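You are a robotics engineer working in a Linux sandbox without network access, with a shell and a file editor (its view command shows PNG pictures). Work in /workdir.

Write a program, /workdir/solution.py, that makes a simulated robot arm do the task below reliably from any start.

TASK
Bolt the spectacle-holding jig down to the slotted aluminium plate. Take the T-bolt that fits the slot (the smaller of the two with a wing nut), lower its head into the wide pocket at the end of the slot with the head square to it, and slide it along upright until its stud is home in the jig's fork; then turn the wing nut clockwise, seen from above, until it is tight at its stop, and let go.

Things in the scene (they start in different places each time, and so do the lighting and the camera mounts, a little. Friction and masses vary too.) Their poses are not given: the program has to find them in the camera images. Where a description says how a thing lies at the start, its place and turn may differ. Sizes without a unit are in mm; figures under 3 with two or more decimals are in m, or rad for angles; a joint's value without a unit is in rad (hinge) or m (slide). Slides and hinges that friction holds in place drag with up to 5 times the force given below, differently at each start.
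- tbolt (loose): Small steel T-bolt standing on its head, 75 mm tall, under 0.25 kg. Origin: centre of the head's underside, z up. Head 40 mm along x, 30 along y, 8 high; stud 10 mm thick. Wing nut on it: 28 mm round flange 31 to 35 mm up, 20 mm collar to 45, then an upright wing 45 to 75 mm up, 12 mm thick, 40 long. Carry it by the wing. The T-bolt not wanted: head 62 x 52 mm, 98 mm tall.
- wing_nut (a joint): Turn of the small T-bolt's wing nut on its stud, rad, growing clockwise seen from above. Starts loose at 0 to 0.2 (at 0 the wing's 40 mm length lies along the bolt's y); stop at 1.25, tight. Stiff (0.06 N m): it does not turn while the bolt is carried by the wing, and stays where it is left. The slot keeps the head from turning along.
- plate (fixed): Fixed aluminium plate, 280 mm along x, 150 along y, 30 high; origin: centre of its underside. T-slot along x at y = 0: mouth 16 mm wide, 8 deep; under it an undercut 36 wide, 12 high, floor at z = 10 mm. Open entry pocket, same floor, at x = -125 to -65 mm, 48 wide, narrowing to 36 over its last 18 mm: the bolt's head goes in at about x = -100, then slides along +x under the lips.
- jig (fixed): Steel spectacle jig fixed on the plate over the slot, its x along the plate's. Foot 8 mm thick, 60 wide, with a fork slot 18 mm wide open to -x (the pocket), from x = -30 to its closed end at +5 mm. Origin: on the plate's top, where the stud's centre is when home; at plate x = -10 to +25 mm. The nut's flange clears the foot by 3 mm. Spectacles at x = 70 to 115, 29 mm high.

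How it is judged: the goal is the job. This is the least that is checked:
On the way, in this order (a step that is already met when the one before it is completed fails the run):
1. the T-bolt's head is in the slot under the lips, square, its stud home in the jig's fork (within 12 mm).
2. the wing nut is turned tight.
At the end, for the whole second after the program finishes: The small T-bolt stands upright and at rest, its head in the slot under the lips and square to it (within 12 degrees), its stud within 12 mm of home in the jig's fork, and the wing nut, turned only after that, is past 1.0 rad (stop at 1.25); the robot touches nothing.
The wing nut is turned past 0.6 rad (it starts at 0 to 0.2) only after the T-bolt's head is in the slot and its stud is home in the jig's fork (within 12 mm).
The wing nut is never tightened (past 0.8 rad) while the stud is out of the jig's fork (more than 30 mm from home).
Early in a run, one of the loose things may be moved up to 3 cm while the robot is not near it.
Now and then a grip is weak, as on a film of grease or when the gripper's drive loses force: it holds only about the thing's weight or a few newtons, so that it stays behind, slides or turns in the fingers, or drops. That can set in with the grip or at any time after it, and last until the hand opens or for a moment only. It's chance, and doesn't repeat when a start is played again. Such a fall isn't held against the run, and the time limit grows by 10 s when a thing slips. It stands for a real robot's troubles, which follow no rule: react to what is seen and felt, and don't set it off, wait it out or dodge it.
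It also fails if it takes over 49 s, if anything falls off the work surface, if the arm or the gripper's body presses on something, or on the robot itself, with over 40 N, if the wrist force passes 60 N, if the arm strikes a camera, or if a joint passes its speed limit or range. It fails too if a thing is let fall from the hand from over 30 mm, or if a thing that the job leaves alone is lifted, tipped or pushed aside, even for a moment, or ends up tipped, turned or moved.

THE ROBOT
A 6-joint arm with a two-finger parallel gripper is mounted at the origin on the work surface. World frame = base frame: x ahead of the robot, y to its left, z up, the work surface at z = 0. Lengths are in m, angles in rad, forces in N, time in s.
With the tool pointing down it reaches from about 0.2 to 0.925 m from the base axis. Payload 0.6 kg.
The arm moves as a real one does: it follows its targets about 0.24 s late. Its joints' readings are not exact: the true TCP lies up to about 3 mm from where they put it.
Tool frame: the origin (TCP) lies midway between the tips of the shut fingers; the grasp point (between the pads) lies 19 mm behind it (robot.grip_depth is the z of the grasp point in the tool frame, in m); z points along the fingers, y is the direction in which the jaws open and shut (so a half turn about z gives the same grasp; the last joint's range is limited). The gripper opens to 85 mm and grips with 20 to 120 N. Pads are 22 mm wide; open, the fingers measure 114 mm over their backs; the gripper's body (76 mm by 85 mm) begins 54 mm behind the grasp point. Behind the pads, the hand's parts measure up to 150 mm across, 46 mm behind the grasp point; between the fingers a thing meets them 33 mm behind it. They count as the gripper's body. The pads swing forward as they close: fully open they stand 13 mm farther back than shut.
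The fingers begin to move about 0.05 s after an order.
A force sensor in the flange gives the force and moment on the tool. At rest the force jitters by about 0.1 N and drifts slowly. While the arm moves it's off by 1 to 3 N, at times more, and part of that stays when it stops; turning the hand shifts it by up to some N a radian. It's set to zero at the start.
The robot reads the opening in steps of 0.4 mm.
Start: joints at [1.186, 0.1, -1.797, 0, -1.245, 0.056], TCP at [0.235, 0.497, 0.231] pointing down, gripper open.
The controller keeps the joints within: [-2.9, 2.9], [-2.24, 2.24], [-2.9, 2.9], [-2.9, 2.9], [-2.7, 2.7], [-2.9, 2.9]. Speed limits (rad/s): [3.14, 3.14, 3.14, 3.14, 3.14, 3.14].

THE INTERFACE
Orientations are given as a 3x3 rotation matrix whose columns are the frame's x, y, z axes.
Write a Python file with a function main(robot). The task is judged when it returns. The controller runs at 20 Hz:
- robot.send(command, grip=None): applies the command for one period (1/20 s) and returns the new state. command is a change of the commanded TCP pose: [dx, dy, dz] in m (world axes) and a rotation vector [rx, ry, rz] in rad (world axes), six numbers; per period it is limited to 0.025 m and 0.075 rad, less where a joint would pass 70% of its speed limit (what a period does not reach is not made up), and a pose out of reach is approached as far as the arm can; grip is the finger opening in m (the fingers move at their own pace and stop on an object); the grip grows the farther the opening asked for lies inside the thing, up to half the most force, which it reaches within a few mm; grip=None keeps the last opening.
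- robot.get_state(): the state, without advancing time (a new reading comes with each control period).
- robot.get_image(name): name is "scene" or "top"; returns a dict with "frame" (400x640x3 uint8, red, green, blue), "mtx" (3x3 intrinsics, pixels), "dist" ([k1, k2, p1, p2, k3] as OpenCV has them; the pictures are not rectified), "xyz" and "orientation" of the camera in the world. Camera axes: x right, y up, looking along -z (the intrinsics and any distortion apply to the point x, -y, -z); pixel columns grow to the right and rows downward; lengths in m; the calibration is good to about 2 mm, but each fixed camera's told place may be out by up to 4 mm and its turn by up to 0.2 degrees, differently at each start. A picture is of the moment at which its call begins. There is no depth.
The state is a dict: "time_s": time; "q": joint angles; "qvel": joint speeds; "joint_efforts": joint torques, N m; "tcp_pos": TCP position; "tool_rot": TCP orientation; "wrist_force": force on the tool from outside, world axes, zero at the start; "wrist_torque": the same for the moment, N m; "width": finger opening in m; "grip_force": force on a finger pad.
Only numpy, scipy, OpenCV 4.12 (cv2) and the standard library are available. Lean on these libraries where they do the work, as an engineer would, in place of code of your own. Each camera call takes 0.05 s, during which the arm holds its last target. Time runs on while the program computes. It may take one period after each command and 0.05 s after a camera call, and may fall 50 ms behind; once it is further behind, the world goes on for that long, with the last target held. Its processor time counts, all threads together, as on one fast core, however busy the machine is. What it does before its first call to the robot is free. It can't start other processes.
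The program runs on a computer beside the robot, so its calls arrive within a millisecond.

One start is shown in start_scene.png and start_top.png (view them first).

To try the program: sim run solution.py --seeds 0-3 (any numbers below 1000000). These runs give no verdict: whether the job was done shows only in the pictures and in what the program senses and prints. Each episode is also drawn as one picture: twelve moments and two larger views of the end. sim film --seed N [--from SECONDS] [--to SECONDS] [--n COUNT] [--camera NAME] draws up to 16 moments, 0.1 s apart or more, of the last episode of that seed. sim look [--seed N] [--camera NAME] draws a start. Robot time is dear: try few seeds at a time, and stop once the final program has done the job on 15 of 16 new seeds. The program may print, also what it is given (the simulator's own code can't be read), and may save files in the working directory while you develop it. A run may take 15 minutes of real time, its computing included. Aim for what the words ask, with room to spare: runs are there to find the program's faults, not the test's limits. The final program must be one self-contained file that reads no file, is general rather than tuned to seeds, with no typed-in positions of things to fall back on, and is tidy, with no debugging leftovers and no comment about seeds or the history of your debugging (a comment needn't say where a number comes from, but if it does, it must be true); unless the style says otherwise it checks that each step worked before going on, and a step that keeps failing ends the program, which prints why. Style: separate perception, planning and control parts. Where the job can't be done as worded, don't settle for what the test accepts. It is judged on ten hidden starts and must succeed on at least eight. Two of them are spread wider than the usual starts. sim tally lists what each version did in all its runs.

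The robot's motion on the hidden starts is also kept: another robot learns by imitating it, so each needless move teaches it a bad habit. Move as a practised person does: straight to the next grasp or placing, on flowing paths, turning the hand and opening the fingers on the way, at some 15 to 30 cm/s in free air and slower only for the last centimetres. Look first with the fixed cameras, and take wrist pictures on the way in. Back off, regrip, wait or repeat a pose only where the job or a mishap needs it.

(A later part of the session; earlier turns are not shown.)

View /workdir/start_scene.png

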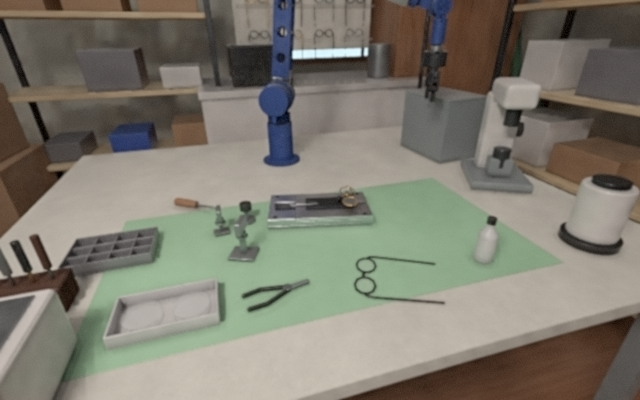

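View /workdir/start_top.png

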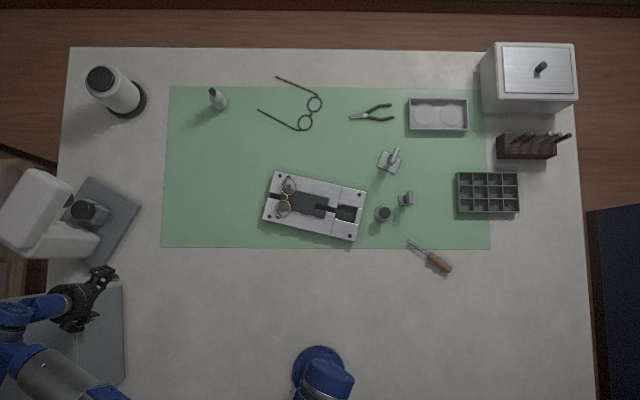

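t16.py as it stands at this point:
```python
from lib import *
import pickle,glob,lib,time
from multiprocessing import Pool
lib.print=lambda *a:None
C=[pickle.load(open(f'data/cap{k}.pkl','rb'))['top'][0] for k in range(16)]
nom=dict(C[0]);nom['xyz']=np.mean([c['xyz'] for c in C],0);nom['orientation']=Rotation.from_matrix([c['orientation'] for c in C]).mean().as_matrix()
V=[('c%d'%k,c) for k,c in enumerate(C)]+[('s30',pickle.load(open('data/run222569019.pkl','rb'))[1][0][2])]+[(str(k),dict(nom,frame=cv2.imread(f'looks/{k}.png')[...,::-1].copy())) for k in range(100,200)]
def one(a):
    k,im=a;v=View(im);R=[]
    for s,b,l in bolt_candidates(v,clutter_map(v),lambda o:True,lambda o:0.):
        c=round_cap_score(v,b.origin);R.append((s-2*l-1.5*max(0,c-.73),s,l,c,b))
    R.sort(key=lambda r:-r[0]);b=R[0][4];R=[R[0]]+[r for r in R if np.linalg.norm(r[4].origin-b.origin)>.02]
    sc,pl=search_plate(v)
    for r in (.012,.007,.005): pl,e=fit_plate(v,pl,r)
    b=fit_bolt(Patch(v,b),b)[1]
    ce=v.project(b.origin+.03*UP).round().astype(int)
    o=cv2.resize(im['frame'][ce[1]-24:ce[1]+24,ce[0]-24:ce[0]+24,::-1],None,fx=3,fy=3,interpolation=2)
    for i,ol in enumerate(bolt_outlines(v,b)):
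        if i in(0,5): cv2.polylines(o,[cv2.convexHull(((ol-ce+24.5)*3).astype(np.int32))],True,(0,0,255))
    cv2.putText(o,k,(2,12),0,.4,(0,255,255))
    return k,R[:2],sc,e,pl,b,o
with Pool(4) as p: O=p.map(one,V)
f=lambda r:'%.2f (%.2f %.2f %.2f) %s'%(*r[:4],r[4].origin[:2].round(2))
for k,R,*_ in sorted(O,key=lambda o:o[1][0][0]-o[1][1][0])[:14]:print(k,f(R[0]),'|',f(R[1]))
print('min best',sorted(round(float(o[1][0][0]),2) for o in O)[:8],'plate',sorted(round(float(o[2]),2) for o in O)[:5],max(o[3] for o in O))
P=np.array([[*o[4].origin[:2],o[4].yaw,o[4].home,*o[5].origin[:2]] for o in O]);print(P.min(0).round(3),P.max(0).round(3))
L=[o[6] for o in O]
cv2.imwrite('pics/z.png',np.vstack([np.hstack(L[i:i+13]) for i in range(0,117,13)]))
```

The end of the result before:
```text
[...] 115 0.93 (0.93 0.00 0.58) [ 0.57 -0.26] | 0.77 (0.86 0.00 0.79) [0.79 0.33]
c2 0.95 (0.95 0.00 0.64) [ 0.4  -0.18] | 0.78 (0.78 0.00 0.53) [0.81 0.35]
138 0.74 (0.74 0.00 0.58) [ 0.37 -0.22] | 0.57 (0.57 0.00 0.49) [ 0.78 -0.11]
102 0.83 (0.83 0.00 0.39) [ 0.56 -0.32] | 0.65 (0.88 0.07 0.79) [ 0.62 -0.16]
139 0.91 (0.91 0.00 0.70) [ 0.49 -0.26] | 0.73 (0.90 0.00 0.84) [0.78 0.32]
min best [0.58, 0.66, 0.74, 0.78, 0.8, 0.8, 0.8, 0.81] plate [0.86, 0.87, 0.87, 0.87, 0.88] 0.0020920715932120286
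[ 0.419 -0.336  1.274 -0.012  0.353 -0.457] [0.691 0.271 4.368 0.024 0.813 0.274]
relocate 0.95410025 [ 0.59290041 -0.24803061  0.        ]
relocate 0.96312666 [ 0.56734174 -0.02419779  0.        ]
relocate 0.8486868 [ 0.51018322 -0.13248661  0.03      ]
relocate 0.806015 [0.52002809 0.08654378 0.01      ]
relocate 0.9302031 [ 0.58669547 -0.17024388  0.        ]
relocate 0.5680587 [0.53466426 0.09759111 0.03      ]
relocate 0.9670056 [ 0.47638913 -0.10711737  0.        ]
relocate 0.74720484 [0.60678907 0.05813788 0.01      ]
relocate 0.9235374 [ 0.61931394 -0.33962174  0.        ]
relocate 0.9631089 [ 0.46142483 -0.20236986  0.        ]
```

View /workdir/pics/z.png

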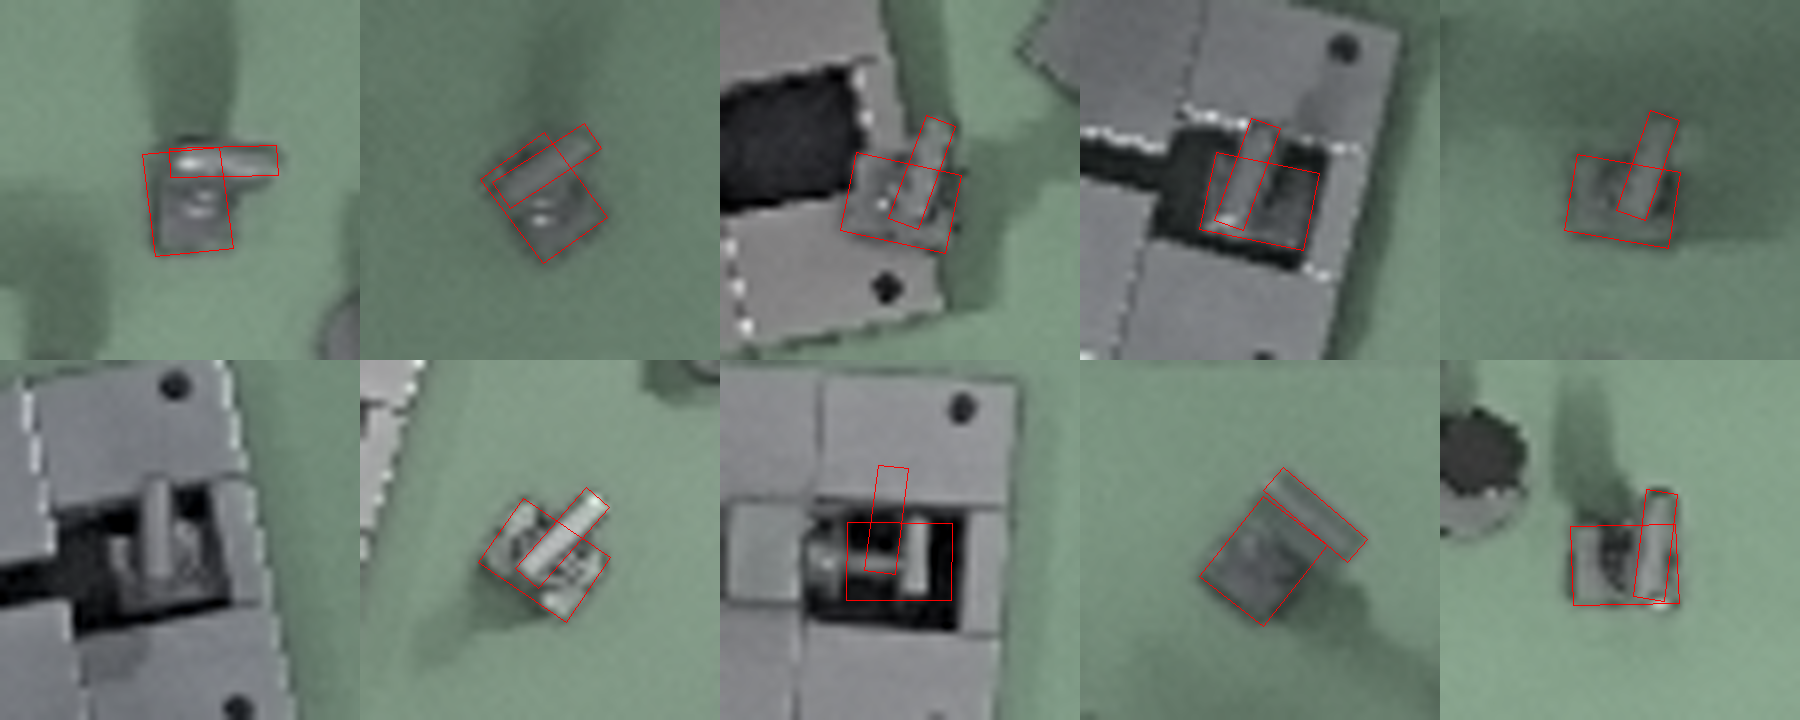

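```bash
cd /workdir; cat >> t16.py <<'E'
print([(o[0],round(o[4].yaw,2),round(o[3]*1e3,1),round(float(o[2]),2)) for o in O if o[3]>.0009 or abs(o[4].yaw-1.57)>.4])
import sys
L=[]
for k in sys.argv[1:]:
    im=dict(V)[k];v=View(im);sl=np.s_[120:280,230:500]
    L.append(cv2.resize(np.vstack([im['frame'][sl][...,::-1],cv2.cvtColor((clutter_map(v)[sl]*255).astype('uint8'),8)]),None,fx=2.3,fy=2.3,interpolation=2))
if L:cv2.imwrite('pics/z2.png',np.vstack([np.hstack(L[i:i+3]) for i in range(0,len(L),3)]))
E
OMP_NUM_THREADS=1 python3 t16.py 197 177 180 134 138 102 | tail -1
```

View /workdir/pics/z.png

View /workdir/pics/z2.png

```text
[('105', np.float64(1.57), np.float64(1.2), 0.88), ('110', np.float64(1.58), np.float64(1.1), 0.91), ('114', np.float64(1.69), np.float64(1.5), 0.91), ('116', np.float64(1.88), np.float64(1.0), 0.97), ('142', np.float64(1.87), np.float64(1.1), 0.95), ('174', np.float64(4.37), np.float64(2.1), 0.88), ('199', np.float64(1.34), np.float64(0.9), 0.95)]
```

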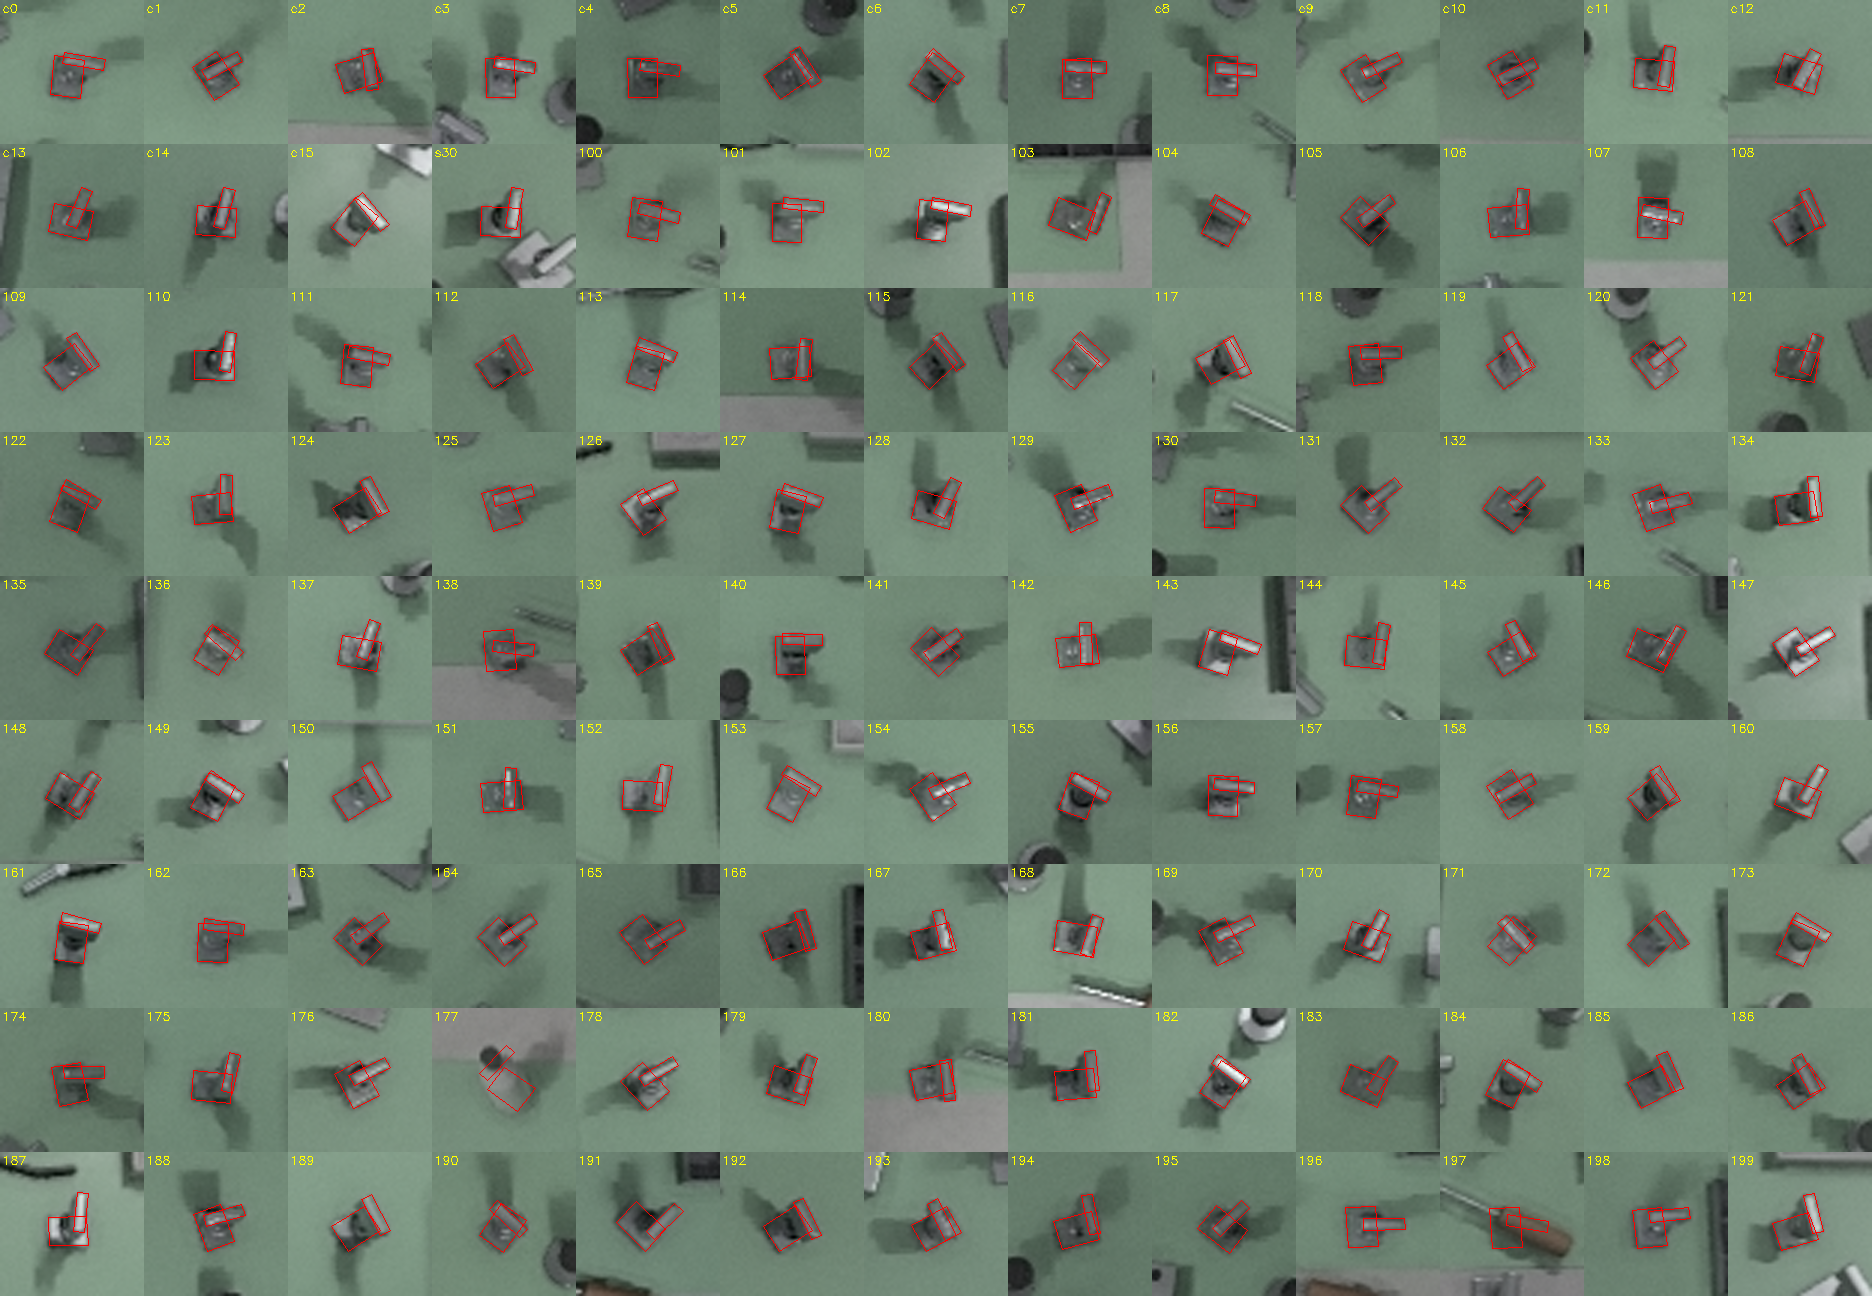

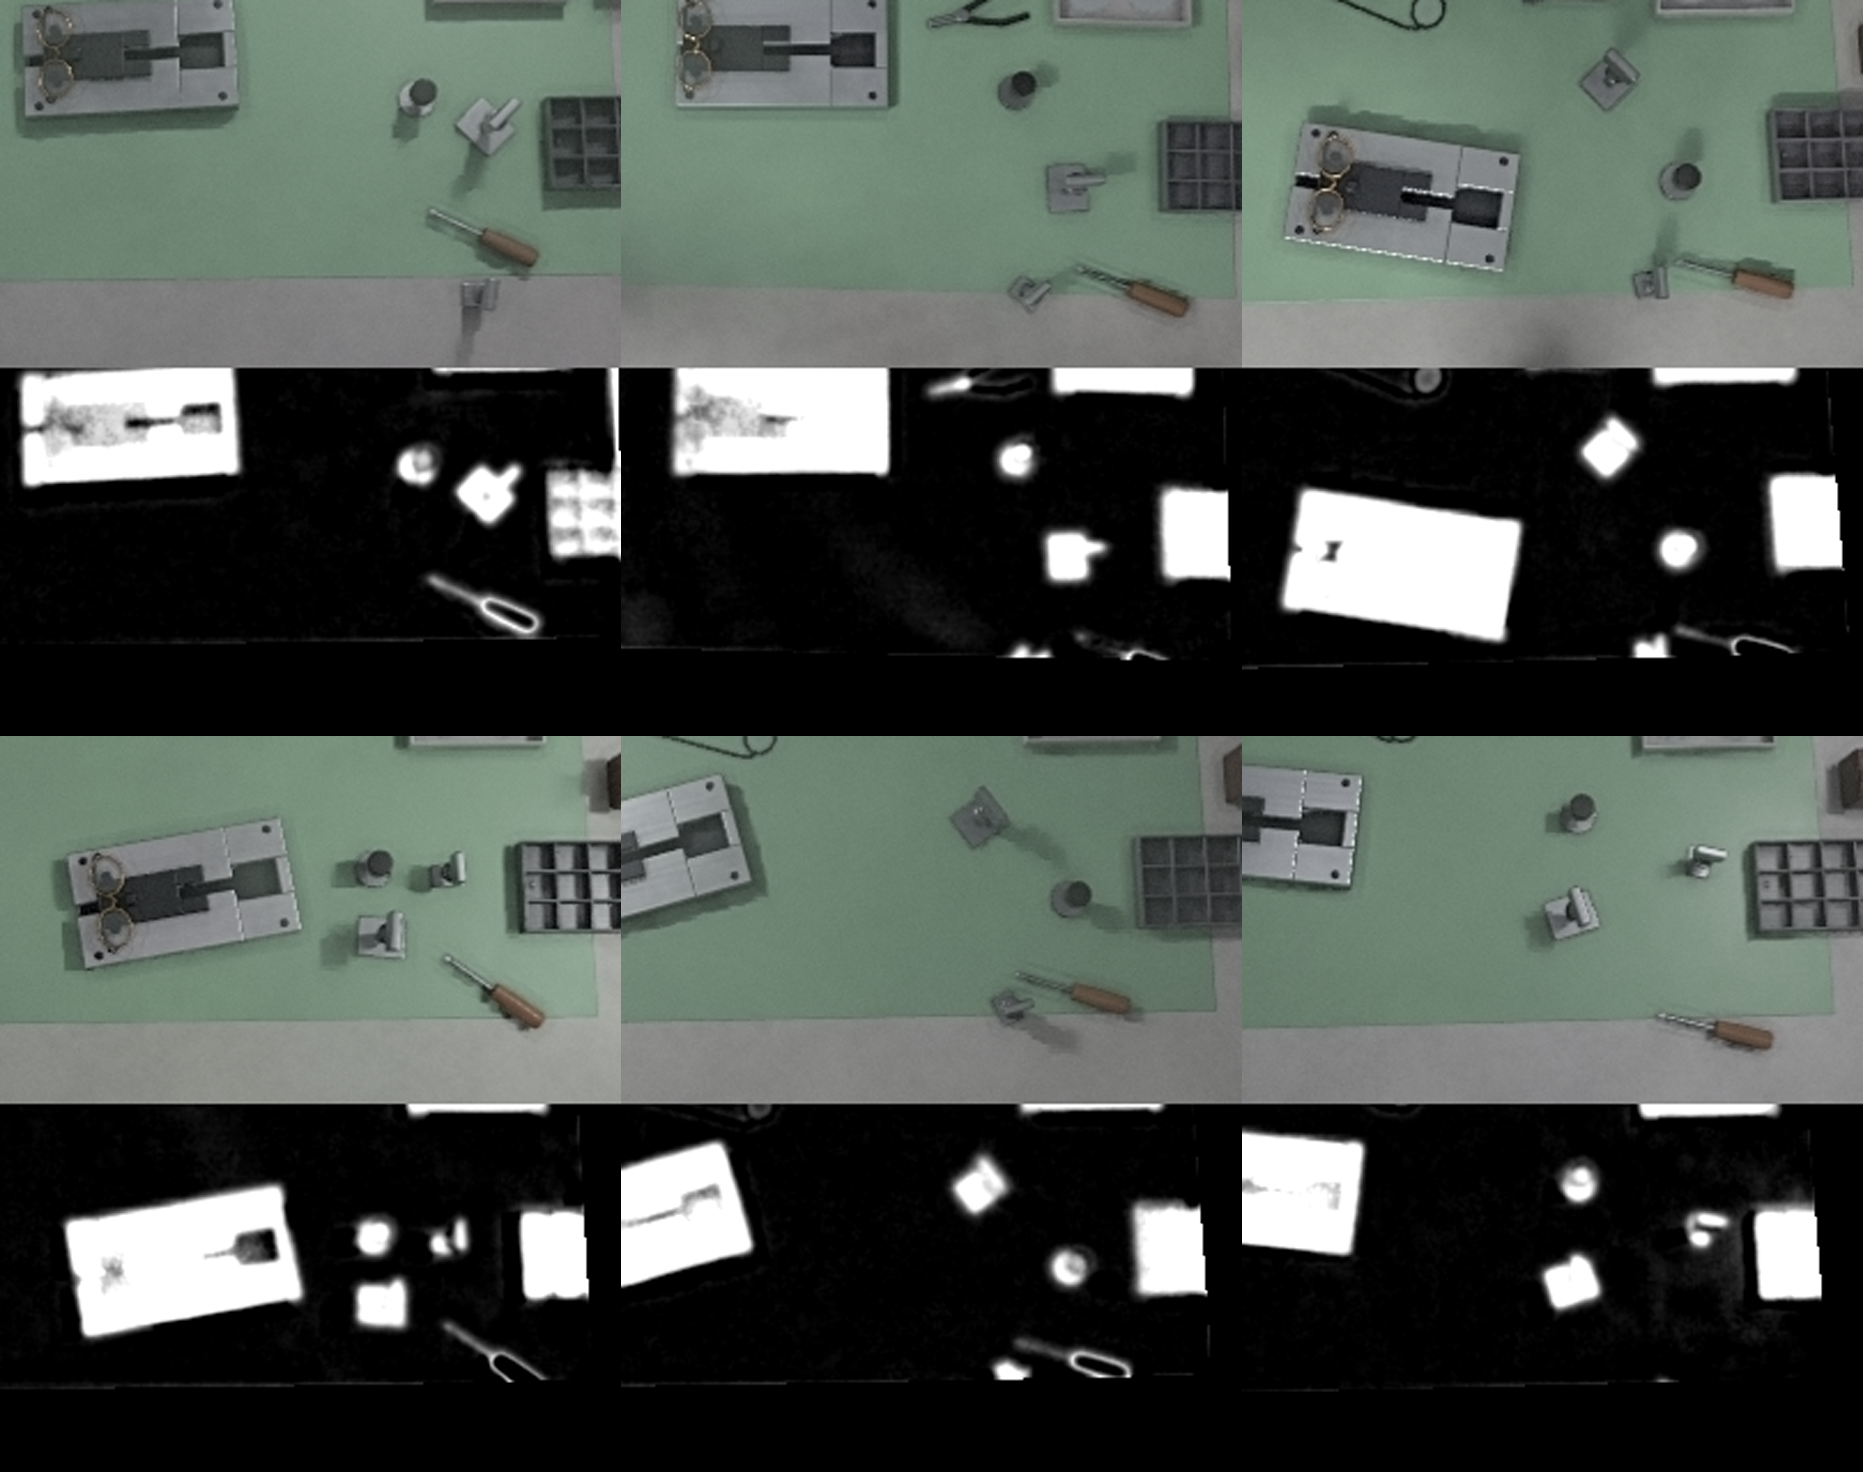

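```bash
cd /workdir; for k in $(seq 200 339); do f=$(sim look --seed $k --camera top | grep -o '/workdir.*png'); mv $f looks/$k.png; done
python3 - <<'E'
import cv2,numpy as np
L=[cv2.imread(f'looks/{k}.png')[205:290,340:480] for k in range(100,340)]
for k,l in enumerate(L): cv2.putText(l,str(k+100),(0,82),0,.35,(0,255,255))
cv2.imwrite('pics/z.png',np.vstack([np.hstack(L[i:i+15]) for i in range(0,240,15)]))
R=[]
for k,(x,y) in {197:(480,295),177:(1030-621,292),180:(1652-1242,282),138:(1010-621,1005-736)}.items():
    u,v=int(x/2.3+230),int(y/2.3+120);F=cv2.imread(f'looks/{k}.png');f=F.astype('f4');sl=np.s_[v-22:v+22,u-22:u+22]
    m=cv2.medianBlur(F,31).astype('f4');g=f.mean(2)
    ch=[f*1.5,128+12*((f[...,0]-f[...,2])-(m[...,0]-m[...,2])),128+12*((f[...,1]-f[...,2])-(m[...,1]-m[...,2])),cv2.magnitude(cv2.Sobel(g,-1,1,0),cv2.Sobel(g,-1,0,1))*2]
    R.append(np.hstack([cv2.resize(np.clip(c if c.ndim==3 else np.dstack([c]*3),0,255).astype('u1')[sl],None,fx=7,fy=7,interpolation=0) for c in ch]))
cv2.imwrite('pics/z2.png',np.vstack(R))
E
```

View /workdir/pics/z.png

View /workdir/pics/z2.png

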